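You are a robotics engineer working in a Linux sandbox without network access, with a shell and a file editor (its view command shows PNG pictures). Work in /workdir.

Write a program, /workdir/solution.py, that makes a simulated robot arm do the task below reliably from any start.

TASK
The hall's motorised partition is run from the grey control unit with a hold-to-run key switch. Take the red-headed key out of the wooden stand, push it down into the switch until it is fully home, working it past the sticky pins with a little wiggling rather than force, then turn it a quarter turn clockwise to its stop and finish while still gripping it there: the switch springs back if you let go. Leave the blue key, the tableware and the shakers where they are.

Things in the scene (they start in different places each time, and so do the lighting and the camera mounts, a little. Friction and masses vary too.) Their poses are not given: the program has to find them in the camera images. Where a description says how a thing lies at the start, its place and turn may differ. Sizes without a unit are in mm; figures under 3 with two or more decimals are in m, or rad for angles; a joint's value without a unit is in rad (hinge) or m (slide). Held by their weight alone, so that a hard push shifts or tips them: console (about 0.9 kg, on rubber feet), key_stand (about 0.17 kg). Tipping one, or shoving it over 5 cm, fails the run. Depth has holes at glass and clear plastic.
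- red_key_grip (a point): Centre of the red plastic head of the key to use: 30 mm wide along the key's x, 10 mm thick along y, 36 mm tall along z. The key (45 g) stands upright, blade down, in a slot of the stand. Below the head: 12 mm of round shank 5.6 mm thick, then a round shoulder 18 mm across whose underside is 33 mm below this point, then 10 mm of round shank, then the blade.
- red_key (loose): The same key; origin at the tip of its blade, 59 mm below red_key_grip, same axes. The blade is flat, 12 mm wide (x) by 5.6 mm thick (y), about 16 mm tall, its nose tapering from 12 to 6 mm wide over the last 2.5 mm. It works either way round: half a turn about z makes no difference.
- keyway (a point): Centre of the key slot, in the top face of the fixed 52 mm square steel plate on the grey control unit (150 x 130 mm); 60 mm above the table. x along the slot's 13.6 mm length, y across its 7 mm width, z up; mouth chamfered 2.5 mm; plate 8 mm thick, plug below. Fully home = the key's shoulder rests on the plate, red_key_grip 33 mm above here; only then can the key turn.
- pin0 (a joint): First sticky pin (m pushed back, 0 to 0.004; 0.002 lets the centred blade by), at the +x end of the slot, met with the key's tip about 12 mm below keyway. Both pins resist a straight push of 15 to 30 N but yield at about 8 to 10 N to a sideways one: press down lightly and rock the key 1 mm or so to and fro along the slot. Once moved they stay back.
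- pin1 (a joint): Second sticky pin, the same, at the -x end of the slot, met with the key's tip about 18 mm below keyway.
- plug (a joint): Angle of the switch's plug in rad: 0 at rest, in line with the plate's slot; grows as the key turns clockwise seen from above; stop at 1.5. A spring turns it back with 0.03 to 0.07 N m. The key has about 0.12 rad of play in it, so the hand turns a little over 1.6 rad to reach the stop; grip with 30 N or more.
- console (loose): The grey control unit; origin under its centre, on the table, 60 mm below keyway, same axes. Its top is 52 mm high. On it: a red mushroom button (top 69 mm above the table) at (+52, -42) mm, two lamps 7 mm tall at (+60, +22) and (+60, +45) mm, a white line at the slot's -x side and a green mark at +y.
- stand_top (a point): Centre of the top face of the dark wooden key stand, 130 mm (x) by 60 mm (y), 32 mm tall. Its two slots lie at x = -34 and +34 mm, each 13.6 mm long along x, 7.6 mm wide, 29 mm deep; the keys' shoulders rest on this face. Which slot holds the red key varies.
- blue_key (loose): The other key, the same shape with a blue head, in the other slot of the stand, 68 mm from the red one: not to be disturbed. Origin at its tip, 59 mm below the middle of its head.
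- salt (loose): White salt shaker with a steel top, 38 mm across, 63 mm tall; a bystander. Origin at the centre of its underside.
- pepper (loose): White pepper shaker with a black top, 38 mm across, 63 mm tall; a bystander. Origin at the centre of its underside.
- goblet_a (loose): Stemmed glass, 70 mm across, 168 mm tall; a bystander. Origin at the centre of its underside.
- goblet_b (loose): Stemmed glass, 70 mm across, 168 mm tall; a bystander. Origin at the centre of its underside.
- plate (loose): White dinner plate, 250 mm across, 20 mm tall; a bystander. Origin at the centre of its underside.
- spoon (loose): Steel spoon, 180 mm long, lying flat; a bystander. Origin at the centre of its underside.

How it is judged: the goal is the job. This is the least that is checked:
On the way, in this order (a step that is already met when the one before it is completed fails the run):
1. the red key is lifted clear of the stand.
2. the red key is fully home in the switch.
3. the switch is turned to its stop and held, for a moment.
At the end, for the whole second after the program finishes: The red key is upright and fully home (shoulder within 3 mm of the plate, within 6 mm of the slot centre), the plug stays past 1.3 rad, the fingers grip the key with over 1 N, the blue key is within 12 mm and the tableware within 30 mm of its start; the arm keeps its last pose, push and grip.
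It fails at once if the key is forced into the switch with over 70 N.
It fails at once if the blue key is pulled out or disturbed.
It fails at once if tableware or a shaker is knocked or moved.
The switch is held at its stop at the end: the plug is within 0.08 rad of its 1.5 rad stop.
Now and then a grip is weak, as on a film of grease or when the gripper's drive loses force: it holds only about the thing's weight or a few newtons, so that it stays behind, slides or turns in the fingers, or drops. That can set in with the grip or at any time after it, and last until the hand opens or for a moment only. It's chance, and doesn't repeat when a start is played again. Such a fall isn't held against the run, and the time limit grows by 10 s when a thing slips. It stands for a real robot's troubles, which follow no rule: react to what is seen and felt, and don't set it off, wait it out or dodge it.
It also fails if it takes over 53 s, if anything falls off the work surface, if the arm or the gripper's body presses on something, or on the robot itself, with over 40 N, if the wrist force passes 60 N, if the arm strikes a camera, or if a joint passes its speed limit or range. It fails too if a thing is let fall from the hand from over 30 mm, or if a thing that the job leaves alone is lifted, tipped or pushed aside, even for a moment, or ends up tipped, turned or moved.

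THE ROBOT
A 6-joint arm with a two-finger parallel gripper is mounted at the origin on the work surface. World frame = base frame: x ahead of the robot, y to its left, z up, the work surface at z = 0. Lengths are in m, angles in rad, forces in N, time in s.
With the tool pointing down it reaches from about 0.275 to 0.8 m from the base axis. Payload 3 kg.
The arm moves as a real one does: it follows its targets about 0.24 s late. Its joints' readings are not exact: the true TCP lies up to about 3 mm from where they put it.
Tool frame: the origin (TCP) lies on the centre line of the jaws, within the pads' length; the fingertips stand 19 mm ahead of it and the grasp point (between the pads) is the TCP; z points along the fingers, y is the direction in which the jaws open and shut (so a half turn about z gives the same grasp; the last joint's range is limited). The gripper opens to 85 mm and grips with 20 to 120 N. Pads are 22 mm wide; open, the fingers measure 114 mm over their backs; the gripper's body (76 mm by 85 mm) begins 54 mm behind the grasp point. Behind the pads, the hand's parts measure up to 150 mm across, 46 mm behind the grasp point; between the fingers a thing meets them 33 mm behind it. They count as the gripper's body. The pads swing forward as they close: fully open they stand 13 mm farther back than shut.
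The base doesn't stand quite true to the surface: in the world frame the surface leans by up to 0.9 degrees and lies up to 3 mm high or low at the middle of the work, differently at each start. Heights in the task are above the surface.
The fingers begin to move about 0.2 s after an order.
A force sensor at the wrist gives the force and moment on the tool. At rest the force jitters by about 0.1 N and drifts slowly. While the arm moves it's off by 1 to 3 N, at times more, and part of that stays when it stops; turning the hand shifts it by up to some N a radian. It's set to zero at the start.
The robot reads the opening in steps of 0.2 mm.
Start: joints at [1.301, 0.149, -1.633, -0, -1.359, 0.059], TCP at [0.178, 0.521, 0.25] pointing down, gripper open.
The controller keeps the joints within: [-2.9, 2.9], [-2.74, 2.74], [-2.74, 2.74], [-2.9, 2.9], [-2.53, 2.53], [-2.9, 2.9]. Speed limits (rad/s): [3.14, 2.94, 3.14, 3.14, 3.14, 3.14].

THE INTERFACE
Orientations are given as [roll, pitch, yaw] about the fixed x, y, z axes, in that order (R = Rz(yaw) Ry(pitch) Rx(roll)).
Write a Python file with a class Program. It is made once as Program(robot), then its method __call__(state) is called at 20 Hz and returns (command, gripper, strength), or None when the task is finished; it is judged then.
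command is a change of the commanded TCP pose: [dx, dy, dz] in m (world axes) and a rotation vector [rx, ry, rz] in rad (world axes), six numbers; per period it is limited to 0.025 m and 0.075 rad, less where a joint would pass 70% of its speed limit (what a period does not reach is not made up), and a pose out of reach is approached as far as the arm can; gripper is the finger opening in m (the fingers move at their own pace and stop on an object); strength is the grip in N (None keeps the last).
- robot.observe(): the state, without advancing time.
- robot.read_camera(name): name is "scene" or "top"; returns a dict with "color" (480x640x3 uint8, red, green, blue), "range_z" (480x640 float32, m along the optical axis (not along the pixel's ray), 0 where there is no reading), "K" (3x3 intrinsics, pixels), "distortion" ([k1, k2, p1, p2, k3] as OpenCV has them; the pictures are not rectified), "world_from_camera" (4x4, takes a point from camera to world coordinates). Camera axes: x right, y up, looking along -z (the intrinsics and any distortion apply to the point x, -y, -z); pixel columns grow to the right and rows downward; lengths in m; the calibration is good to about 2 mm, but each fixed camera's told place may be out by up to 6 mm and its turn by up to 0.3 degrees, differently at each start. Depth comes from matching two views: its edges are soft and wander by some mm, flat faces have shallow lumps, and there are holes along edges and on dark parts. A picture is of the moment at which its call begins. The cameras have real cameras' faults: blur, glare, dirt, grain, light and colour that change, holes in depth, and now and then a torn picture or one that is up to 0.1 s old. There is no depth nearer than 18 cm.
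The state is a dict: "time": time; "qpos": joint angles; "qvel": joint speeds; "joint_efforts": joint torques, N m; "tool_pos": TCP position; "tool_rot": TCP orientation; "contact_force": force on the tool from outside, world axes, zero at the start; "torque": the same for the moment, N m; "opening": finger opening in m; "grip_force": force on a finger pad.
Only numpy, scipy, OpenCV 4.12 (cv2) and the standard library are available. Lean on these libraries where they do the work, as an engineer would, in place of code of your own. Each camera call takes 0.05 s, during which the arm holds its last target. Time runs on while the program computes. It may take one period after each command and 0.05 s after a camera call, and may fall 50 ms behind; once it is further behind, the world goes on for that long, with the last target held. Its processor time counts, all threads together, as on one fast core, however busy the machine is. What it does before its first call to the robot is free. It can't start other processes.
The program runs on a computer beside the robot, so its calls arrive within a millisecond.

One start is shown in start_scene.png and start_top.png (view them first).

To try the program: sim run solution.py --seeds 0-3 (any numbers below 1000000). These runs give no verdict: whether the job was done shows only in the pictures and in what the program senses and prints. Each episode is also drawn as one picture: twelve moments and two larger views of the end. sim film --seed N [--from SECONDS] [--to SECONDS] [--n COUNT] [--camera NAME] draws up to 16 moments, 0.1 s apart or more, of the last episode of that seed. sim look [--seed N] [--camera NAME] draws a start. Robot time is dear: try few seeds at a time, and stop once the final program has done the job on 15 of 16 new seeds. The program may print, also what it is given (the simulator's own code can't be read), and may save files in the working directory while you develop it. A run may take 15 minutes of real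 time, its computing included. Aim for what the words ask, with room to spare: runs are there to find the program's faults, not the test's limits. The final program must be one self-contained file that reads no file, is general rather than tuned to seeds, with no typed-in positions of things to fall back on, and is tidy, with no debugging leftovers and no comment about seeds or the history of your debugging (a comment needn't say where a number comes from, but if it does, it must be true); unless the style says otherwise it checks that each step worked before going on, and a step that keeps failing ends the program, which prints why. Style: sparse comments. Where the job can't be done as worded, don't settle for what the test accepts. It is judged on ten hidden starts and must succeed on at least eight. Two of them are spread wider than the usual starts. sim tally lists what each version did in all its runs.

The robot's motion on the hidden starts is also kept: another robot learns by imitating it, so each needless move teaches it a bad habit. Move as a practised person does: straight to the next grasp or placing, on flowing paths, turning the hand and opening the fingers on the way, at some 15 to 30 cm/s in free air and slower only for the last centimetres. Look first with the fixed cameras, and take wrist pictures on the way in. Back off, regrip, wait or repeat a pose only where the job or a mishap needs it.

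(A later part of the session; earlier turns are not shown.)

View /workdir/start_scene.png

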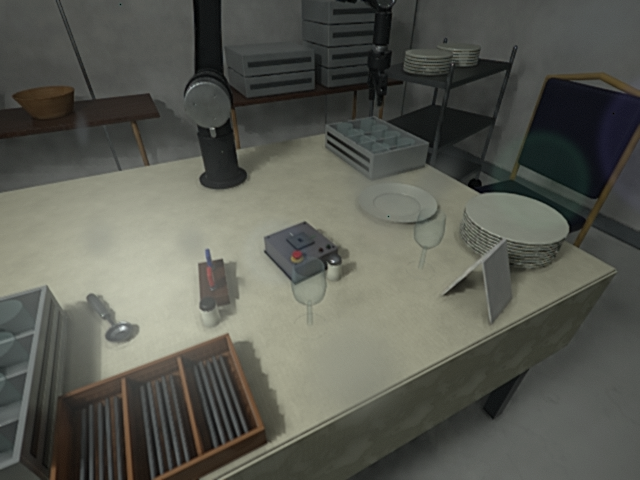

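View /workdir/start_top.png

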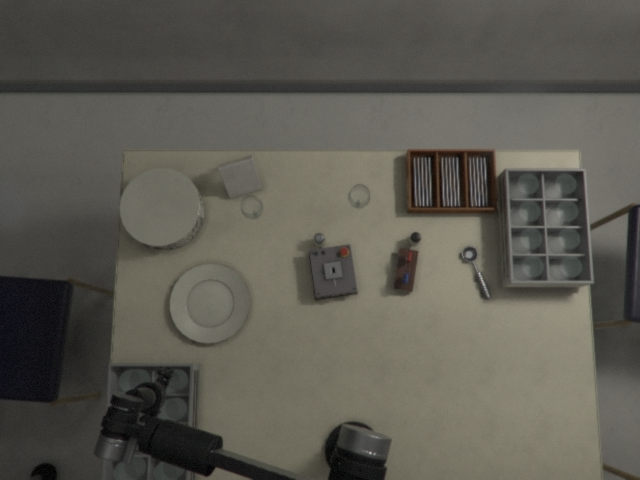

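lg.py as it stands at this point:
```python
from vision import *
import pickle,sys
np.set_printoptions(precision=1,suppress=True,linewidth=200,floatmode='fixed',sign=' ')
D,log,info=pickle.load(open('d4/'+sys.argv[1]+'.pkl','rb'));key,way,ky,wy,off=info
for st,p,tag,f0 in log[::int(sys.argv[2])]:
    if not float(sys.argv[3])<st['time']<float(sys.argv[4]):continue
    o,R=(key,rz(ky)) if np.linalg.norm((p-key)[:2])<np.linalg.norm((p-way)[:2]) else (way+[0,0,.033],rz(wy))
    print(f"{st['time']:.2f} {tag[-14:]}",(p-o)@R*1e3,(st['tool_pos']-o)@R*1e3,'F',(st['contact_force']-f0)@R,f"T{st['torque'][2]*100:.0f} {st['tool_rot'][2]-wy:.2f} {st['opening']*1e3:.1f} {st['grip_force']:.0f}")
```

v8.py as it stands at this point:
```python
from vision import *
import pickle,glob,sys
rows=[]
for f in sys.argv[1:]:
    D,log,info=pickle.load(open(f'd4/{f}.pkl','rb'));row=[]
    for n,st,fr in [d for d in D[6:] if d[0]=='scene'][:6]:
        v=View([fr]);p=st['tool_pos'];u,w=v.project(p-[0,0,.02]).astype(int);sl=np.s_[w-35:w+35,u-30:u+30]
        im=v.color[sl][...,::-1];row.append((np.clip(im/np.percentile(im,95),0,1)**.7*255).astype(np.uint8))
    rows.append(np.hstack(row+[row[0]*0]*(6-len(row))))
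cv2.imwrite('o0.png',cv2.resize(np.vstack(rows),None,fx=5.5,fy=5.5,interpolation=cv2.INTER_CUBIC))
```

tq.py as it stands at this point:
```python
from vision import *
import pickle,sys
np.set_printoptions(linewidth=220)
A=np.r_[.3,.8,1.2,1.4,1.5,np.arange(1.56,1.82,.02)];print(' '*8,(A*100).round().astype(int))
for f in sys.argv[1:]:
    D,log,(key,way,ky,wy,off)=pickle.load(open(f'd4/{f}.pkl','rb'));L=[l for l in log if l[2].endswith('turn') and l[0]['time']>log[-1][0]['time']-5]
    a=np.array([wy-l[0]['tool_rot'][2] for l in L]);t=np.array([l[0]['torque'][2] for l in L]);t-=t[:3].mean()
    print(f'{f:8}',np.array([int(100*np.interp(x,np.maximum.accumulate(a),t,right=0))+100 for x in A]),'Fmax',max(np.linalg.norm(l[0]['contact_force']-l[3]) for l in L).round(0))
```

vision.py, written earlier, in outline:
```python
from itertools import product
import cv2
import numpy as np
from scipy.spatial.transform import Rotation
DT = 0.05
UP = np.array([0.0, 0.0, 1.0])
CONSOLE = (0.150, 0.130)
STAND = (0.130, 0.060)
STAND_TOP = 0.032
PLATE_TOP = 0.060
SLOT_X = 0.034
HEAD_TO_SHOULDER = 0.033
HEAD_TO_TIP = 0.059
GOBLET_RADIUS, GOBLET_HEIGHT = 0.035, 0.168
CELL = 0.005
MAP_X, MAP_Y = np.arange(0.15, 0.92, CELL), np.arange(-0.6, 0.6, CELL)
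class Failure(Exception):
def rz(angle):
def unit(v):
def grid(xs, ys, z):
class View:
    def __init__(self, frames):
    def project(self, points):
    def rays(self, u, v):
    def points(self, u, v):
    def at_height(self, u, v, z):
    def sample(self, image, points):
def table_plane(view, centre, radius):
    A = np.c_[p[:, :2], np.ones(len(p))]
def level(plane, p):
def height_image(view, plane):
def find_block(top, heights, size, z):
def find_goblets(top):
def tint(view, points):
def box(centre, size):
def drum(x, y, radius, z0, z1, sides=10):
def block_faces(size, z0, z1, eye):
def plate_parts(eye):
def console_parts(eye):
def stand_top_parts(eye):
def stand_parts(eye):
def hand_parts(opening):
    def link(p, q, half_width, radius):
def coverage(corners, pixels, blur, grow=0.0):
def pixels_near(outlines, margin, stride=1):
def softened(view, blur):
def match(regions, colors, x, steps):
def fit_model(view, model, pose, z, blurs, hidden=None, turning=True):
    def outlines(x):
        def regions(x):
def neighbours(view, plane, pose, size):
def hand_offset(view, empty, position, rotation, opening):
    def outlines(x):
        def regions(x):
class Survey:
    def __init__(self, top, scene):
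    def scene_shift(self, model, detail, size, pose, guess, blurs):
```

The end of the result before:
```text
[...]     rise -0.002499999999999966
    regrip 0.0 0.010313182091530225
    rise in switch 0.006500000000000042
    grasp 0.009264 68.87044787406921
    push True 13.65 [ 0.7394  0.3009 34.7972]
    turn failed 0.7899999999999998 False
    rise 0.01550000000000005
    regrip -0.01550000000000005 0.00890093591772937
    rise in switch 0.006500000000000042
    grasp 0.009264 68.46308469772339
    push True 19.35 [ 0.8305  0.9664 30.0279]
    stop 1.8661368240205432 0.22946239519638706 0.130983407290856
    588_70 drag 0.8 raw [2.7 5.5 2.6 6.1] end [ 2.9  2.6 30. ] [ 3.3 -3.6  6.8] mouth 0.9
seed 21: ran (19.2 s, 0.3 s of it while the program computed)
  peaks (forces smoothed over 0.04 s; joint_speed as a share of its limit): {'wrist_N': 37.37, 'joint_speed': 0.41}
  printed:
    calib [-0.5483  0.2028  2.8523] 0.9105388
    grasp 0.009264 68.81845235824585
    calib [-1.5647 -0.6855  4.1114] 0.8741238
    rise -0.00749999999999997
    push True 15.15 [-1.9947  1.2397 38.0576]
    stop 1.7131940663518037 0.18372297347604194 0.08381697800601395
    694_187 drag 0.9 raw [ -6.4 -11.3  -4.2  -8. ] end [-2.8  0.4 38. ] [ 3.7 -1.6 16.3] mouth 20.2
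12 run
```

```bash
cd /workdir; for a in "588_70 4 9.5 25" "660_179 4 10 19" "694_187 4 10 16" "476_117 3 10.7 15" "544_179 4 11 15" "651_257 4 12 16"; do echo $a; python3 lg.py $a | cut -c1-6,16-; done; python3 v8.py 588_70 660_179 694_187 593_141 564_184; python3 tq.py 588_70 660_179 694_187 651_257
```

View /workdir/o0.png

```text
588_70 4 9.5 25
9.60 rhome [  0.0   0.0  29.4] [-0.1  0.2 35.2] F [ 0.1 -0.1 -0.0] T2 -0.00 9.3 68
9.80 rhome [  0.0   0.0  27.7] [  0.2   0.2  31.5] F [-0.1  0.0  0.1] T2 0.00 9.3 68
10.00 _home [  0.0   0.0  26.3] [  0.1   0.2  29.2] F [ 0.1  0.1  0.1] T2 0.00 9.3 68
10.20 _home [  0.0   0.0  24.9] [  0.1   0.2  27.5] F [ 0.1  0.2 -0.4] T3 0.00 9.3 68
10.40 _home [  0.0   0.0  23.5] [  0.1   0.2  26.1] F [ 0.1 -0.1  0.2] T2 0.00 9.3 68
10.60 _home [  0.0   0.0  22.1] [  0.2   0.2  24.7] F [ 0.6  0.0 -0.0] T3 0.00 9.3 68
10.80 _home [  0.0   0.0  20.1] [  0.3   0.2  23.3] F [ 0.8  0.1  0.2] T4 0.00 9.3 68
11.00 _home [  0.0   0.0  17.7] [  0.0   0.2  21.4] F [ 0.5 -0.1 -0.0] T2 0.00 9.7 23
11.20 _home [  0.0   0.0  15.4] [  0.0   0.2  19.2] F [ 0.2  0.1  0.4] T3 0.00 9.7 22
11.40 _home [  0.2   0.0  13.0] [  0.0   0.2  16.9] F [ 0.3 -0.3  0.1] T3 0.00 9.7 22
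11.65 /wait [ 0.7 -0.0 12.5] [  0.2   0.2  14.0] F [ 0.1  0.3  0.2] T3 0.00 9.7 22
11.85 /wait [ 0.7 -0.0 12.5] [  0.4   0.3  12.9] F [ 0.1  0.2  0.3] T4 0.00 23.0 0
12.10 /move [ 0.5  0.2  8.5] [  0.4   0.3  12.7] F [ 0.0  0.1  0.4] T2 0.00 32.0 0
12.30 /wait [ 0.4  0.3  6.5] [  1.3   0.4  11.3] F [-0.0 -0.2  0.3] T2 0.00 32.0 0
12.50 /wait [ 0.4  0.3  6.5] [ 0.6  0.3  7.8] F [-0.2  0.1 -0.2] T3 0.00 32.0 0
12.70 _home [ 0.5  0.3  5.9] [ 0.5  0.3  7.3] F [-0.2  0.1  0.7] T3 0.00 9.3 69
12.90 _home [ 2.5  0.3  3.8] [ 0.5  0.3  7.1] F [-0.9 -0.0  1.8] T3 -0.00 9.3 69
13.10 _home [-0.0  0.3  2.2] [ 0.6  0.3  3.9] F [ 0.8  0.3  3.6] T3 -0.00 9.3 69
13.30 _home [ 0.3  0.3  1.0] [ 0.7  0.3  3.2] F [-2.9 -0.4  1.3] T3 -0.00 9.3 69
13.50 _home [ 0.1  0.3 -0.2] [ 0.7  0.3  2.2] F [-3.0  0.7  5.0] T3 -0.00 9.3 69
13.70 urn [ 0.2  0.3  1.1] [ 0.8  0.3  1.7] F [-3.2 -0.9  8.9] T2 -0.00 9.3 70
13.90 urn [ 0.1  0.3  1.1] [ 0.8  0.9  1.6] F [-2.2 -1.5  7.0] T2 -0.01 9.3 70
14.10 urn [ 0.1  0.3  1.0] [ 0.9  0.9  1.6] F [ 0.0 -2.3  1.9] T7 -0.11 9.7 25
14.30 urn [ 0.0 -0.0  0.8] [ 0.9  0.7  1.6] F [-1.8 -2.6  1.4] T20 -0.31 9.7 24
14.50 /move [ 0.0 -0.2  0.7] [ 0.9  0.7  1.6] F [ 0.0 -1.6  0.9] T36 -0.55 9.8 24
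14.70 /move [ 0.0 -0.2  0.7] [ 0.9  0.8  1.6] F [ 0.4 -0.4  0.7] T33 -0.72 9.8 23
14.90 /move [ 0.0 -0.2  0.7] [ 0.9  0.7  1.6] F [ 0.4 -0.6 -0.0] T27 -0.71 9.8 22
15.10 /move [ 0.0 -0.2  0.7] [ 0.9  0.8  1.6] F [ 0.6  0.8  0.2] T16 -0.57 9.8 21
15.30 /move [ 0.0 -0.2  0.7] [ 0.9  0.8  1.6] F [ 1.8  2.4  1.0] T10 -0.37 9.7 23
15.50 /move [ 0.0 -0.2  0.7] [ 0.9  0.7  1.6] F [ 0.1  0.5  2.7] T3 -0.18 9.7 24
15.70 /wait [ 0.0 -0.2  0.7] [ 0.9  0.7  1.6] F [ 0.7  0.5  1.7] T1 -0.06 9.7 24
15.95 /wait [ 0.0 -0.2  0.7] [ 0.5  0.7  1.2] F [ 0.7  3.8  2.0] T-1 -0.01 9.7 24
16.15 /move [ 0.0 -0.1  1.0] [-0.0  0.6  0.8] F [ 0.2  0.2  0.3] T3 -0.00 30.5 0
16.40 /move [-0.0  0.5  5.7] [-0.0  0.6  0.8] F [ 0.2  0.0  0.2] T3 0.00 32.0 0
16.60 /wait [-0.0  0.6  6.5] [-0.9  0.5  0.8] F [ 0.4 -0.1  0.3] T3 0.00 32.0 0
16.80 /wait [-0.0  0.6  6.5] [-2.2  0.2  2.5] F [ 0.3  0.2  0.3] T3 0.00 26.1 0
17.00 _home [ 0.2  0.6  5.4] [-2.0  0.3  4.8] F [-1.8  1.1 -2.0] T0 0.00 9.3 69
17.20 _home [ 1.9  0.6  3.4] [-1.1  0.4  5.9] F [-3.0 -0.1 -1.2] T1 0.00 9.3 69
17.40 _home [-1.1  0.6  1.9] [ 0.9  0.7  7.6] F [-3.1 -0.6  0.0] T1 0.00 9.3 69
17.60 _home [-3.5  0.6  0.7] [ 2.5  1.0  7.6] F [-3.2 -0.6  0.8] T1 0.00 9.3 69
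17.80 _home [-0.3  0.6 -0.5] [ 1.9  0.9  4.3] F [ 4.7  0.5  2.5] T1 0.00 9.3 69
18.00 _home [ 0.8  0.6 -1.1] [ 0.9  0.7  3.3] F [ 6.2  1.0  8.5] T4 -0.00 9.3 70
18.20 _home [ 0.8  0.6  0.6] [ 0.5  0.7  0.7] F [ 3.7  0.8  3.3] T1 -0.00 9.3 70
18.40 _home [ 1.1  0.6 -0.6] [ 0.5  0.7  0.3] F [ 2.7  0.5  0.8] T1 -0.00 9.3 69
18.60 _home [ 1.2  0.6 -1.8] [ 0.7  0.9 -0.1] F [ 2.2 -0.5  0.6] T-0 -0.00 9.3 69
18.80 _home [ 1.3  0.6 -3.0] [ 0.8  1.0 -1.0] F [ 2.2 -0.0  1.6] T0 -0.00 9.3 69
19.00 _home [ 1.6  0.6 -4.2] [ 0.7  0.9 -1.9] F [ 4.3 -0.9  0.4] T2 -0.00 9.3 69
19.20 _home [ 1.9  0.5 -4.8] [ 0.5  0.9 -2.9] F [ 0.7 -0.6  9.9] T0 -0.00 9.3 70
19.40 urn [ 1.1  0.8 -3.7] [ 0.9  1.0 -3.0] F [-5.1 -0.9 16.3] T-1 0.00 9.3 71
19.60 urn [ 0.6  0.8 -3.7] [ 0.9  1.0 -3.0] F [-3.2  0.7 14.9] T3 -0.01 9.3 71
19.80 urn [ 0.3  0.8 -3.7] [ 0.9  1.0 -3.0] F [-3.2  1.0 14.7] T6 -0.11 9.3 71
20.00 urn [ 0.1  1.1 -3.7] [ 0.9  1.3 -3.0] F [-2.0  5.2 14.9] T9 -0.30 9.3 71
20.20 urn [ 0.1  2.0 -3.7] [ 0.9  1.7 -3.0] F [  0.7   9.3  15.7] T13 -0.55 9.3 71
20.40 urn [ 0.1  3.0 -3.7] [ 1.3  1.9 -3.0] F [  0.5   9.4  16.7] T14 -0.81 9.3 71
20.60 urn [ 0.4  4.0 -3.7] [ 1.6  1.9 -3.0] F [  3.9   7.5  13.9] T14 -1.07 9.3 71
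20.80 urn [ 1.1  4.4 -3.7] [ 1.9  2.3 -3.0] F [  8.4   2.2  11.7] T15 -1.33 9.3 71
21.00 urn [ 1.7  4.4 -3.7] [ 2.0  2.5 -3.0] F [ 5.7 -0.9  6.8] T14 -1.54 9.3 70
21.20 urn [ 2.1  4.4 -3.8] [ 2.1  2.5 -2.9] F [ 2.9 -1.2  3.3] T12 -1.64 9.3 69
21.40 urn [ 1.8  4.2 -3.8] [ 2.7  2.6 -3.0] F [-4.3 -3.4 10.9] T10 -1.68 9.3 70
21.60 urn [ 1.5  3.9 -3.8] [ 2.7  2.6 -3.0] F [-3.3 -3.2 10.5] T12 -1.71 9.3 70
21.80 urn [ 1.2  3.6 -3.8] [ 2.8  2.6 -3.0] F [-2.3 -3.4 10.0] T11 -1.73 9.3 70
22.00 urn [ 1.2  3.3 -3.8] [ 2.8  2.6 -3.0] F [-1.5 -3.8  9.9] T12 -1.76 9.3 70
22.20 urn [ 1.2  3.0 -3.8] [ 2.8  2.6 -3.0] F [-0.3 -3.3  9.3] T12 -1.78 9.3 70
22.40 urn [ 1.2  2.7 -3.8] [ 2.8  2.6 -3.0] F [ 0.8 -3.4  8.6] T12 -1.80 9.3 70
22.60 urn [ 1.2  2.4 -3.8] [ 2.9  2.6 -3.0] F [ 1.6 -3.3  8.2] T16 -1.83 9.3 70
22.80 urn [ 1.3  2.2 -3.8] [ 2.9  2.6 -3.0] F [ 2.8 -3.3  7.1] T23 -1.85 9.3 70
23.00 urn [ 1.5  1.9 -3.8] [ 2.9  2.6 -3.0] F [ 3.1 -3.5  6.9] T25 -1.86 9.3 70
23.20 urn [ 1.8  1.5 -3.8] [ 2.9  2.6 -3.0] F [ 3.1 -3.6  6.8] T24 -1.87 9.3 70
660_179 4 10 19
10.16 _home [  0.0   0.0  25.4] [  0.1   0.1  28.9] F [-0.2 -0.3  0.2] T-2 0.00 9.3 68
10.36 _home [  0.0   0.0  23.0] [  0.1   0.1  26.9] F [-0.4 -0.1  0.0] T-0 0.00 9.3 68
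10.56 _home [-0.0 -0.0 20.7] [  0.0   0.1  24.9] F [-2.8  0.1  5.6] T-3 0.00 9.3 69
10.76 _home [-0.5 -0.2 23.3] [  0.1   0.2  24.2] F [-6.1 -1.3 16.5] T-4 0.00 9.3 71
10.96 _home [-1.0 -0.5 23.4] [  0.0   0.2  24.1] F [-5.8 -0.5 17.7] T-3 0.00 9.3 71
11.16 _home [-1.4 -0.5 22.4] [-0.7  0.4 23.5] F [-3.4  1.3 13.5] T-4 0.00 9.3 70
11.36 _home [ 0.3 -0.2 20.1] [-1.6  0.2 21.7] F [-1.0  3.7  0.9] T-3 0.00 9.3 68
11.56 _home [-2.4  0.1 17.8] [-1.5  0.3 21.6] F [-2.7  1.8  1.1] T-2 0.00 9.3 68
11.76 _home [-4.1  0.1 15.5] [-1.4  0.3 20.7] F [-3.7  1.0  1.8] T-2 0.00 9.3 68
11.96 _home [-2.1  0.4 13.2] [-2.0  0.1 17.6] F [-0.1  2.5  0.7] T-2 -0.00 9.3 68
12.16 _home [-0.4  0.6 11.0] [-2.6  0.1 14.5] F [ 0.1  4.1  0.9] T-1 -0.00 9.3 68
12.36 _home [-2.6  1.0  9.2] [-3.0 -0.2 10.5] F [-1.5  4.9  4.4] T1 -0.00 9.3 69
12.56 _home [-2.8  1.5  7.9] [-2.8 -0.1  9.3] F [-3.9  2.5  2.6] T-0 -0.00 9.3 69
12.76 _home [-3.2  1.4  6.7] [-2.6  0.5  9.2] F [-2.5 -2.3 -0.9] T-3 -0.00 9.3 68
12.96 _home [-3.5  1.2  5.5] [-2.6  1.6  8.4] F [-2.6 -3.6  2.0] T-3 0.00 9.3 69
13.16 _home [-3.8  1.0  4.3] [-2.4  1.7  7.4] F [-2.4 -2.5  6.1] T-1 0.00 9.3 69
13.36 _home [-4.0  0.9  4.8] [-2.3  1.7  6.7] F [-1.2 -3.2  9.4] T-3 0.00 9.3 70
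13.56 _home [-3.9  0.7  4.1] [-2.3  1.7  6.4] F [ 0.7 -2.3  7.8] T-2 -0.00 9.3 70
13.76 _home [-3.8  0.5  4.1] [-2.3  1.8  6.1] F [ 0.1 -2.9  9.1] T-1 -0.00 9.3 70
13.96 urn [-3.0  1.0  5.2] [-2.4  1.7  5.6] F [ 0.7 -2.0  4.3] T-2 -0.00 9.3 69
14.16 urn [-2.9  0.8  5.2] [-2.4  1.7  5.6] F [ 0.6 -2.6  4.1] T-0 -0.03 9.3 69
14.36 urn [-2.7  0.4  5.2] [-2.4  1.6  5.6] F [ 1.0 -4.9  4.8] T3 -0.15 9.3 69
14.56 urn [-2.5 -0.1  5.1] [-2.4  1.7  5.6] F [ 1.0 -4.1  2.8] T12 -0.37 9.3 69
14.76 urn [-2.4 -0.1  4.8] [-2.3  1.8  5.6] F [ 3.5 -0.1 -3.6] T4 -0.62 9.3 68
14.96 urn [-2.4 -0.2  4.1] [-2.8  1.4  3.8] F [ 0.8 -0.5 -7.7] T5 -0.87 9.3 68
15.16 urn [-2.4 -0.1  3.3] [-2.8  1.3  3.4] F [ 1.4  1.2 -4.2] T7 -1.13 9.3 69
15.36 urn [-2.2 -0.1  2.8] [-2.8  1.3  3.2] F [ 2.4  0.9 -1.3] T6 -1.39 9.3 69
15.56 urn [-1.8  0.1  2.7] [-2.8  1.3  3.0] F [ 4.6  1.3  4.0] T8 -1.56 9.3 70
15.76 urn [-1.4  0.3  2.7] [-2.9  1.2  2.4] F [ 3.7  1.7  2.5] T7 -1.65 9.3 70
15.96 urn [-1.0  0.5  2.7] [-3.1  1.0  1.5] F [ 3.9  1.6  4.3] T7 -1.68 9.3 70
16.16 urn [-0.8  0.6  2.6] [-2.9  1.2  1.2] F [-0.6 -2.7  4.2] T8 -1.71 9.3 70
16.36 urn [-0.8  0.6  2.3] [-2.8  1.3  1.3] F [ 0.2 -1.9 -3.2] T6 -1.73 9.3 69
16.56 urn [-0.8  0.5  1.6] [-2.8  1.8  1.8] F [-0.8 -2.5 -2.8] T5 -1.76 9.3 69
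16.76 urn [-0.9  0.4  1.1] [-2.4  1.8  2.1] F [-3.1 -0.1 -2.8] T5 -1.78 9.3 69
16.96 urn [-1.0  0.5  0.5] [-1.6  1.1  2.2] F [-2.0  0.7 -2.6] T10 -1.81 9.3 69
17.16 urn [-1.0  0.5 -0.0] [-1.2  0.7  2.2] F [-1.8  1.0 -2.8] T14 -1.83 9.3 69
17.36 urn [-1.1  0.5 -0.0] [-1.2  0.7  1.8] F [-3.5  0.2  4.8] T12 -1.84 9.3 70
17.56 .4 -0.0] [-1.2  0.8  1.5] F [-4.0 -0.2  5.2] T13 -1.84 9.3 70
694_187 4 10 16
10.10 _home [  0.0   0.0  36.0] [  1.0   0.8  41.9] F [-0.1 -0.0  0.3] T0 0.00 9.1 73
10.30 _home [  0.0   0.0  34.5] [  0.4   0.3  38.0] F [ 0.0  0.3 -0.1] T0 0.00 9.1 73
10.50 _home [  0.0   0.0  33.1] [  0.2   0.2  36.0] F [-0.1 -0.3 -0.2] T1 0.00 9.1 73
10.70 _home [  0.0   0.0  31.7] [  0.2   0.1  34.4] F [ 0.0  0.0  0.2] T2 0.00 9.1 73
10.90 _home [  0.0   0.0  30.3] [  0.1   0.1  32.9] F [-0.1  0.0  0.1] T-0 0.00 9.1 73
11.10 _home [  0.0   0.0  28.7] [  0.1   0.1  31.5] F [-0.2  0.0  0.2] T1 0.00 9.1 73
11.30 _home [  0.0   0.0  26.4] [  0.2   0.1  29.9] F [ 0.1  0.2 -0.1] T0 0.00 9.1 73
11.50 _home [-0.1 -0.0 24.0] [  0.1   0.1  28.5] F [-3.5  0.1  8.1] T-1 0.00 9.1 74
11.70 _home [-0.5 -0.2 27.1] [  0.2   0.2  28.2] F [-5.0 -1.2 15.5] T-1 0.00 9.1 75
11.90 _home [-0.9 -0.5 27.1] [  0.2   0.2  28.2] F [-5.1 -1.3 15.5] T-1 0.00 9.1 75
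12.10 _home [-0.9 -0.4 26.5] [-0.3  0.3 27.6] F [-3.3  1.4 12.5] T-1 0.00 9.1 75
12.30 _home [-1.6 -0.1 24.1] [-1.0  0.2 26.2] F [-1.8  3.6  1.0] T1 0.00 9.1 73
12.50 _home [-1.7  0.2 21.8] [-1.2  0.1 24.8] F [-0.6  3.6  0.9] T1 0.00 9.1 73
12.70 _home [-0.4  0.4 19.4] [-1.3  0.2 23.9] F [-0.5  2.3  0.5] T2 -0.00 9.1 73
12.90 _home [-0.9  0.5 17.2] [-1.3  0.2 21.6] F [-0.6  1.9  0.8] T2 -0.00 9.1 73
13.10 _home [-3.6  0.6 14.9] [-1.1  0.3 18.2] F [-1.9  1.0  1.4] T1 -0.00 9.1 73
13.30 _home [-3.3  0.5 12.7] [-2.1  0.4 16.0] F [-3.4  0.2  4.5] T0 0.00 9.1 74
13.50 _home [-0.5  0.5 10.7] [-2.9  0.5 13.5] F [-0.7 -0.0  0.3] T2 0.00 9.1 73
13.70 _home [-1.1  0.5  9.3] [-2.9  0.5 11.9] F [-0.9 -0.0  4.4] T1 0.00 9.1 73
13.90 _home [-2.1  0.5  8.8] [-2.6  0.7 10.1] F [ 0.1 -1.3  9.2] T1 0.00 9.1 74
14.10 _home [-2.1  0.5  7.6] [-2.3  1.0 10.0] F [-1.3 -1.1  4.6] T0 0.00 9.1 74
14.30 _home [-0.9  0.4  6.4] [-2.1  1.2 10.0] F [-3.1 -1.2  5.5] T1 0.00 9.1 74
14.50 _home [-2.3  0.4  5.2] [-1.8  1.5  7.5] F [-0.2  0.1  1.7] T2 0.00 9.1 73
14.70 _home [-2.3  0.4  4.0] [-1.8  1.5  6.3] F [-0.1  0.1  1.9] T1 0.00 9.1 73
14.90 _home [-2.3  0.4  2.8] [-2.0  1.2  5.3] F [ 1.6  0.2  2.2] T1 0.00 9.1 73
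15.10 _home [-2.3  0.4  1.6] [-2.0  1.2  5.1] F [ 1.0 -0.7  7.6] T1 0.00 9.1 74
15.30 urn [-2.1  0.8  4.4] [-2.0  1.2  5.0] F [-0.1 -1.6 10.8] T2 0.00 9.1 75
15.50 urn [-2.1  0.8  4.4] [-2.0  1.3  5.1] F [ 0.9 -1.0 11.3] T5 -0.05 9.1 75
15.70 urn [-2.0  0.6  4.4] [-1.9  1.2  5.1] F [ 1.8 -3.3 12.2] T6 -0.19 9.1 75
15.90 urn [-1.9  0.2  4.4] [-2.0  1.1  5.0] F [-0.0 -5.5 12.1] T7 -0.42 9.1 75
476_117 3 10.7 15
10.82 _home [  0.4   0.9  12.5] [-0.3  0.8 16.2] F [ 0.1 -0.2  0.1] T1 0.00 9.1 68
10.97 _home [  1.6   0.9  10.7] [-0.2  0.9 14.6] F [-1.8 -0.0  3.3] T1 0.00 9.3 69
11.12 _home [-0.5  0.9  9.0] [-0.6  0.7 12.5] F [-7.3  1.5  3.7] T1 0.00 9.3 69
11.27 _home [-2.8  0.7  7.4] [-0.1  1.0 10.8] F [-4.8  0.1  1.8] T0 0.00 9.3 69
11.42 _home [-2.9  0.7  5.7] [-0.4  0.7  8.8] F [-0.6 -0.1  7.1] T1 0.00 9.3 69
11.57 _home [-0.9  0.6  6.3] [-0.7  1.2  7.8] F [ 2.8 -0.3 10.2] T3 -0.00 9.3 70
11.72 _home [ 0.9  0.6  4.7] [-0.6  1.5  7.5] F [ 1.6  1.8  6.8] T2 0.00 9.3 69
11.87 _home [ 0.3  0.6  4.7] [-0.6  1.5  6.7] F [ 1.5  0.5  7.6] T1 0.00 9.3 70
12.02 _home [-1.5  0.7  3.3] [-0.7  1.3  4.6] F [ 5.3 -0.5  1.5] T2 0.00 9.3 68
12.17 _home [-1.0  0.7  2.1] [-0.8  1.3  4.4] F [ 4.3  0.1  0.9] T-0 0.00 9.3 68
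12.32 _home [-0.4  0.7  1.2] [-0.6  1.5  4.3] F [ 0.5  0.4 -0.7] T1 0.00 9.1 68
12.47 _home [-0.4  0.7  0.3] [-0.5  1.5  3.3] F [-0.5  0.3  1.8] T2 0.00 9.1 68
12.62 _home [-0.4  0.7  0.6] [-0.4  1.6  2.3] F [-1.9 -1.3 11.1] T1 0.00 9.3 70
12.77 urn [-0.5  1.1  1.5] [-0.4  1.6  2.2] F [-2.0 -1.2 15.1] T2 0.00 9.3 70
12.92 urn [-0.6  1.1  1.5] [-0.4  1.6  2.2] F [-2.0 -1.3 15.0] T1 0.00 9.3 70
13.07 urn [-0.6  1.1  1.5] [-0.4  1.6  2.2] F [-1.0 -0.2 13.8] T6 -0.03 9.3 70
13.22 urn [-0.6  1.1  1.5] [-0.4  1.6  2.2] F [-0.6 -2.9 15.4] T8 -0.11 9.3 71
13.37 urn [-0.5  0.9  1.5] [-0.4  1.6  2.2] F [-0.2 -3.0 15.7] T8 -0.25 9.3 71
13.52 urn [-0.5  0.6  1.5] [-0.4  1.6  2.2] F [-0.3 -5.3 16.2] T9 -0.42 9.3 71
13.67 urn [-0.4  0.1  1.5] [-0.4  1.5  2.2] F [-1.3 -6.8 17.4] T8 -0.61 9.3 71
13.82 urn [-0.5 -0.6  1.5] [-0.4  1.5  2.2] F [-1.4 -8.2 19.5] T11 -0.81 9.3 71
13.97 urn [-0.8 -1.5  1.6] [-0.4  1.4  2.2] F [ -3.2 -10.2  20.7] T11 -1.00 9.3 71
14.12 urn [-1.2 -2.4  1.7] [-0.5  1.4  2.2] F [ -4.4 -11.1  22.7] T12 -1.19 9.3 72
14.27 urn [-1.5 -3.3  2.4] [-0.6  1.3  2.1] F [ -3.6 -10.8  33.4] T13 -1.38 9.3 73
14.42 urn [-2.0 -3.9  3.4] [-0.5  1.0  2.1] F [-6.2 -4.8 39.6] T14 -1.52 9.3 74
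14.57 urn [-2.2 -3.9  3.9] [-0.9  0.6  2.2] F [  0.8   3.0  21.3] T12 -1.61 9.3 72
14.72 urn [-1.8 -3.4  3.9] [-1.2  0.4  2.3] F [  5.1   7.0  11.5] T12 -1.65 9.3 70
14.87 urn [-1.2 -2.8  3.9] [-1.3  0.4  2.3] F [  5.4   6.8  10.2] T12 -1.68 9.3 70
544_179 4 11 15
11.18 _home [  0.0   0.0  23.5] [  0.2   0.1  26.1] F [-0.0  0.1  0.2] T-0 0.00 9.3 68
11.38 _home [  0.0   0.0  22.1] [  0.2   0.1  24.7] F [-0.0  0.1  0.1] T0 0.00 9.3 68
11.58 _home [  0.0   0.0  20.1] [  0.2   0.1  23.3] F [ 0.2  0.1  0.3] T1 0.00 9.3 68
11.78 _home [  0.0   0.0  17.7] [  0.2   0.1  21.5] F [-0.1  0.5  0.3] T-1 0.00 9.3 68
11.98 _home [  0.0   0.0  15.4] [  0.2   0.0  19.3] F [ 0.1  0.3  0.1] T1 0.00 9.3 68
12.18 _home [ 0.2 -0.0 13.0] [  0.2   0.1  16.9] F [ 0.2  0.1  0.1] T-0 0.00 9.3 68
12.38 _home [  1.9   0.0  10.7] [  0.3   0.1  14.6] F [ 0.0  0.1  0.3] T1 0.00 9.3 68
12.58 _home [-0.7 -0.1  8.5] [-0.0 -0.1 11.8] F [-5.6  0.2  3.7] T-0 0.00 9.3 69
12.78 _home [-2.5 -0.1  6.2] [  0.5   0.3  10.0] F [-2.7  0.8  3.1] T-0 0.00 9.3 69
12.98 _home [-0.2 -0.1  5.6] [ 0.1 -0.1  7.6] F [ 2.7  0.1  9.2] T2 -0.00 9.3 69
13.18 _home [ 1.7 -0.1  5.6] [ 0.1 -0.1  7.3] F [ 1.1 -0.8 10.7] T2 -0.00 9.3 70
13.38 _home [-0.3 -0.0  4.2] [-0.0 -0.2  5.0] F [ 4.3  0.3  3.0] T2 -0.00 9.3 69
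13.58 _home [-0.4  0.1  2.5] [-0.2 -0.4  4.4] F [ 3.5  1.1  0.4] T-2 -0.00 9.3 68
13.78 _home [ 0.3  0.1  1.2] [-0.1 -0.2  4.1] F [ 1.5 -0.2  2.2] T0 -0.00 9.3 68
13.98 _home [ 0.3  0.1  0.0] [ 0.0 -0.1  2.0] F [ 0.3 -0.0  1.6] T1 -0.00 9.3 68
14.18 _home [ 0.3  0.1 -0.5] [ 0.0  0.2  1.3] F [ 0.9 -1.5  9.8] T1 -0.00 9.3 69
14.38 urn [ 0.2  0.1  0.6] [ 0.1  0.2  1.3] F [-0.3 -1.7 15.5] T-1 -0.00 9.3 71
14.58 urn [ 0.2  0.1  0.6] [ 0.1  0.3  1.3] F [ 0.4 -0.0 14.9] T3 -0.05 9.3 70
14.78 urn [ 0.2  0.0  0.6] [ 0.1  0.2  1.3] F [ 0.6 -2.3 14.2] T4 -0.19 9.3 70
14.98 urn [ 0.3 -0.3  0.6] [ 0.1  0.2  1.3] F [ 1.1 -4.2 15.9] T7 -0.42 9.3 71
651_257 4 12 16
12.18 _home [  0.4   1.1  12.5] [-0.2  0.7 16.2] F [ 2.6  1.1  0.8] T-3 -0.00 9.1 68
12.38 _home [  1.3   1.1  10.2] [-0.1  0.8 13.7] F [ 2.1  0.1  0.6] T-1 -0.00 9.1 68
12.57 _home [-1.4  1.1  7.9] [  0.0   1.0  11.0] F [ 1.1 -0.5  3.7] T-4 -0.00 9.1 69
12.78 _home [-1.9  1.1  5.7] [ 0.1  1.1  9.4] F [-0.5  0.1  2.6] T-3 -0.00 9.1 69
12.97 _home [ 1.0  1.1  5.6] [-0.1  1.3  7.5] F [ 2.6 -1.3  9.3] T-1 0.00 9.1 70
13.18 _home [ 1.9  1.1  5.6] [-0.1  1.4  7.1] F [  3.5   0.5  12.8] T-3 0.00 9.1 70
13.38 _home [ 0.2  1.3  3.5] [-0.5  0.9  3.8] F [ 4.4  0.3  2.3] T-2 0.00 9.1 69
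13.57 _home [ 1.0  1.5  2.0] [-0.5  0.9  3.5] F [ 4.2 -0.5  3.0] T-3 0.00 9.1 69
13.78 _home [ 1.3  1.5  0.8] [-0.4  1.1  2.0] F [ 3.4 -0.2  2.4] T-2 0.00 9.1 69
13.97 urn [ 0.6  1.3  0.8] [-0.2  1.3  1.5] F [ 0.4 -2.2 12.4] T-3 0.00 9.1 70
14.18 urn [ 0.6  1.3  0.8] [-0.1  1.4  1.5] F [-0.1 -1.7 13.5] T0 -0.01 9.1 70
14.38 urn [ 0.6  1.2  0.8] [-0.1  1.4  1.5] F [-0.0 -2.3 14.3] T3 -0.11 9.1 70
14.57 urn [ 0.7  1.0  0.8] [-0.1  1.3  1.5] F [ 0.1 -4.3 16.2] T4 -0.30 9.1 71
14.78 urn [ 0.6 -0.0  0.8] [-0.1  1.2  1.5] F [ -2.3 -12.0  19.6] T5 -0.55 9.1 71
14.97 urn [ 0.0 -1.3  1.0] [-0.2  1.2  1.5] F [ -3.8 -12.6  22.3] T8 -0.81 9.1 72
15.18 urn [-0.5 -2.6  1.3] [-0.2  1.2  1.5] F [ -5.0 -12.7  22.7] T7 -1.06 9.1 72
15.38 urn [-1.1 -3.9  2.0] [-0.6  0.9  1.4] F [-6.3 -9.6 29.6] T8 -1.32 9.1 73
15.57 urn [-1.4 -4.1  2.3] [-1.2  0.4  1.5] F [-2.1 -0.5 20.9] T6 -1.53 9.1 72
15.78 urn [-1.5 -4.0  2.3] [-1.5  0.2  1.5] F [-2.1  2.5 17.7] T8 -1.63 9.1 71
15.97 urn [-1.6 -3.7  2.3] [-1.5  0.1  1.5] F [-2.5  2.9 17.6] T6 -1.67 9.1 71
         [ 30  80 120 140 150 156 158 160 162 164 166 168 170 172 174 176 178 180]
588_70   [108 113 114 113 113 112 112 112 111 111 110 109 109 110 110 111 111 112] Fmax 21.0
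660_179  [110 103 108 108 108 109 109 109 109 109 109 109 110 108 107 107 107 111] Fmax 8.0
694_187  [104 105 107 108 110 109 109 109 109 108 108 112 116 100 100 100 100 100] Fmax 39.0
651_257  [106 110 109 110 108 109 109 110 110 109 109 109 110 113 119 100 100 100] Fmax 36.0
```

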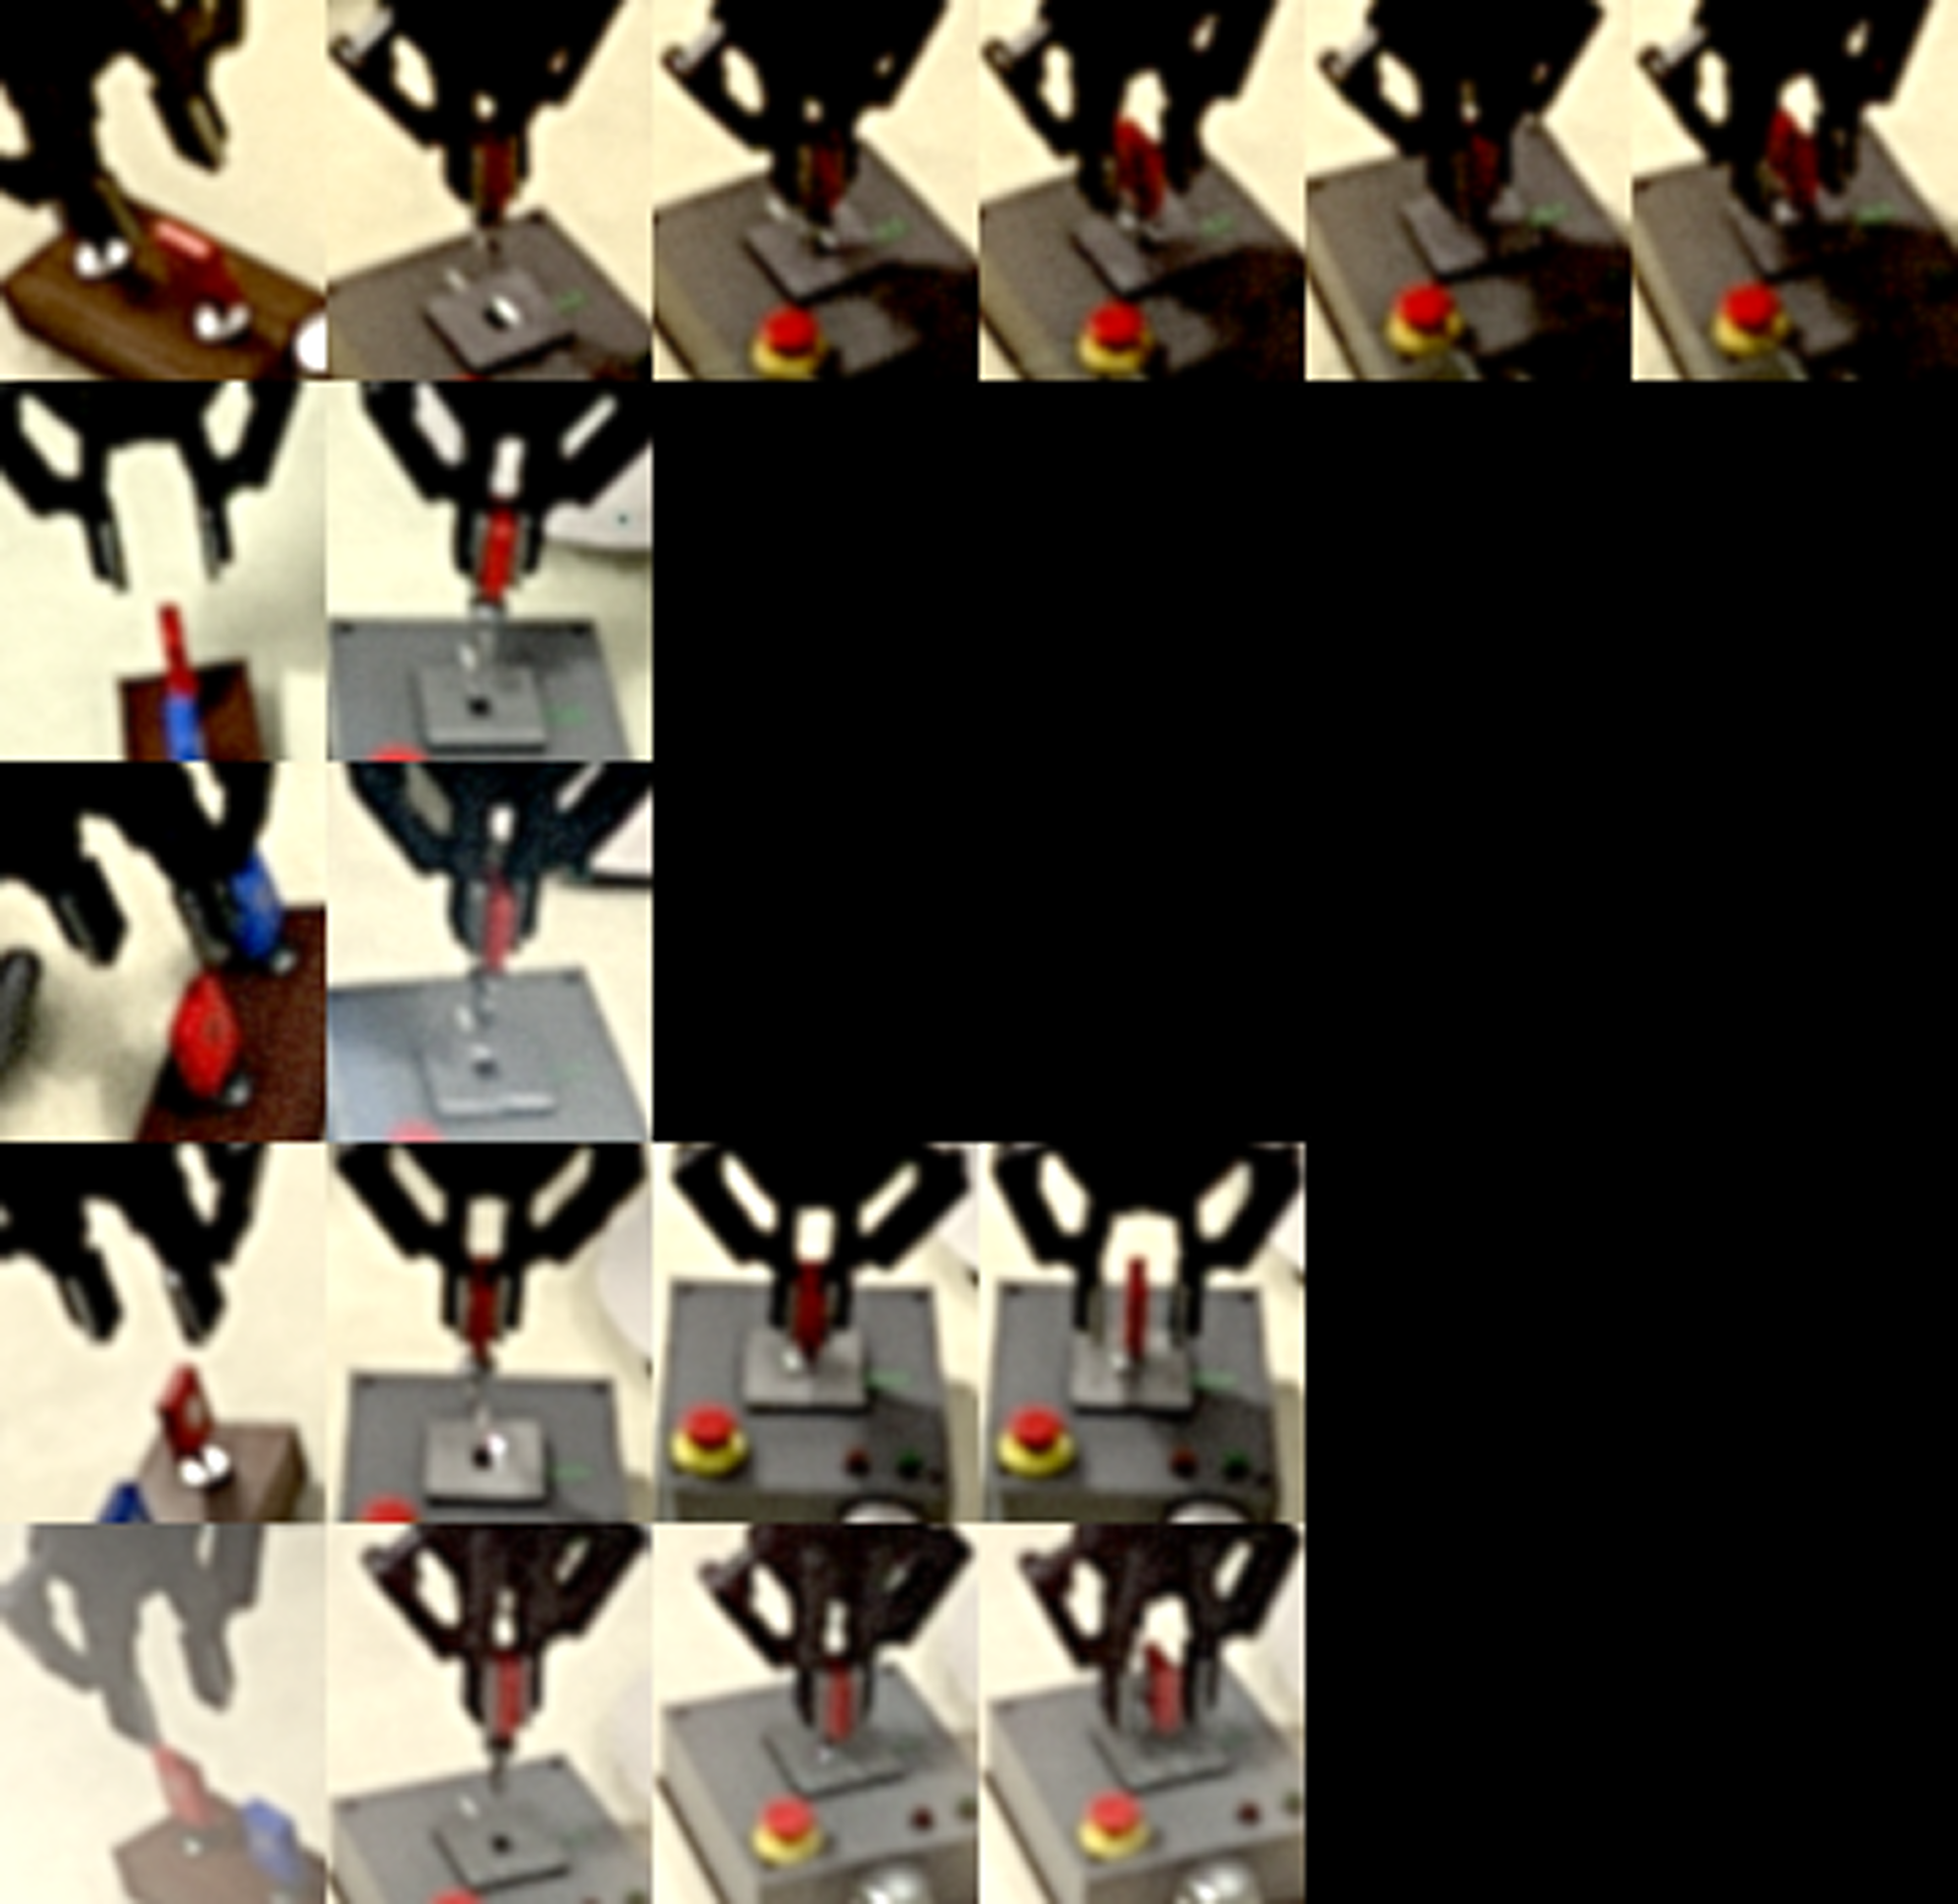

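```bash
cd /workdir; cat > v13.py <<'E'
from vision import *
import pickle,glob,sys
np.set_printoptions(precision=1,suppress=True,linewidth=200)
T=[];U=[]
for f in sys.argv[1:]:
    D,log,(key,way,ky,wy,off)=pickle.load(open(f'd4/{f}.pkl','rb'));S=Survey(View([d[2] for d in D[:3]]),View([d[2] for d in D[3:6]]))
    g=[l for l in log if 'take_from' in l[2]];F=np.array([l[0]['contact_force'] for l in g[-6:]])
    print(f,S.raw[:,:2].ravel()*1e3,'grasp Fy',((F-F[0])@rz(ky))[:,1])
    for sc,L,sh,k,rr in((S.scene,T,0,8,30),(S.top,U,S.raw[1],8,30)):
        c=S.key-sh
        if sc is S.top:c[2]=.065
        u,w=sc.project(c-[0,0,.02]).round().astype(int);im=sc.color[w-rr:w+rr,u-rr:u+rr,::-1];im=(np.clip(im/np.percentile(im,97),0,1)**.7*255).astype(np.uint8)
        im=cv2.resize(im,None,fx=k,fy=k,interpolation=cv2.INTER_CUBIC)
        for p in (box((0,0,0),(.03,.01,.036)),drum(0,0,.009,-.033,-.03)):
            q=(sc.project(p@rz(ky).T+c)-[u-rr,w-rr]+.5)*k-.5;cv2.polylines(im,[cv2.convexHull(q.round().astype(np.int32))],True,(0,255,0),1)
        L.append(im)
cv2.imwrite('o0.png',np.vstack([np.hstack(T),np.hstack(U)]))
E
python3 v13.py 476_117 462_76 474_212 660_179
```

View /workdir/o0.png

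```text
476_117 [ -1.1  -3.6   6.3 -10.7] grasp Fy [ 0.   0.  -0.2 -0.   0.  -0.3]
462_76 [ -5.2  -5.1  -1.9 -10.7] grasp Fy [ 0.  -0.1 -0.1 -0.2 -0.1 -0.4]
474_212 [-0.3 -2.   5.4 -3.9] grasp Fy [ 0.  -0.4 -0.3 -0.1 -0.2 -0. ]
660_179 [ 5.1 -6.7  9.4 -8.7] grasp Fy [ 0.  -0.1 -0.2 -0.1 -0.2 -0. ]
```

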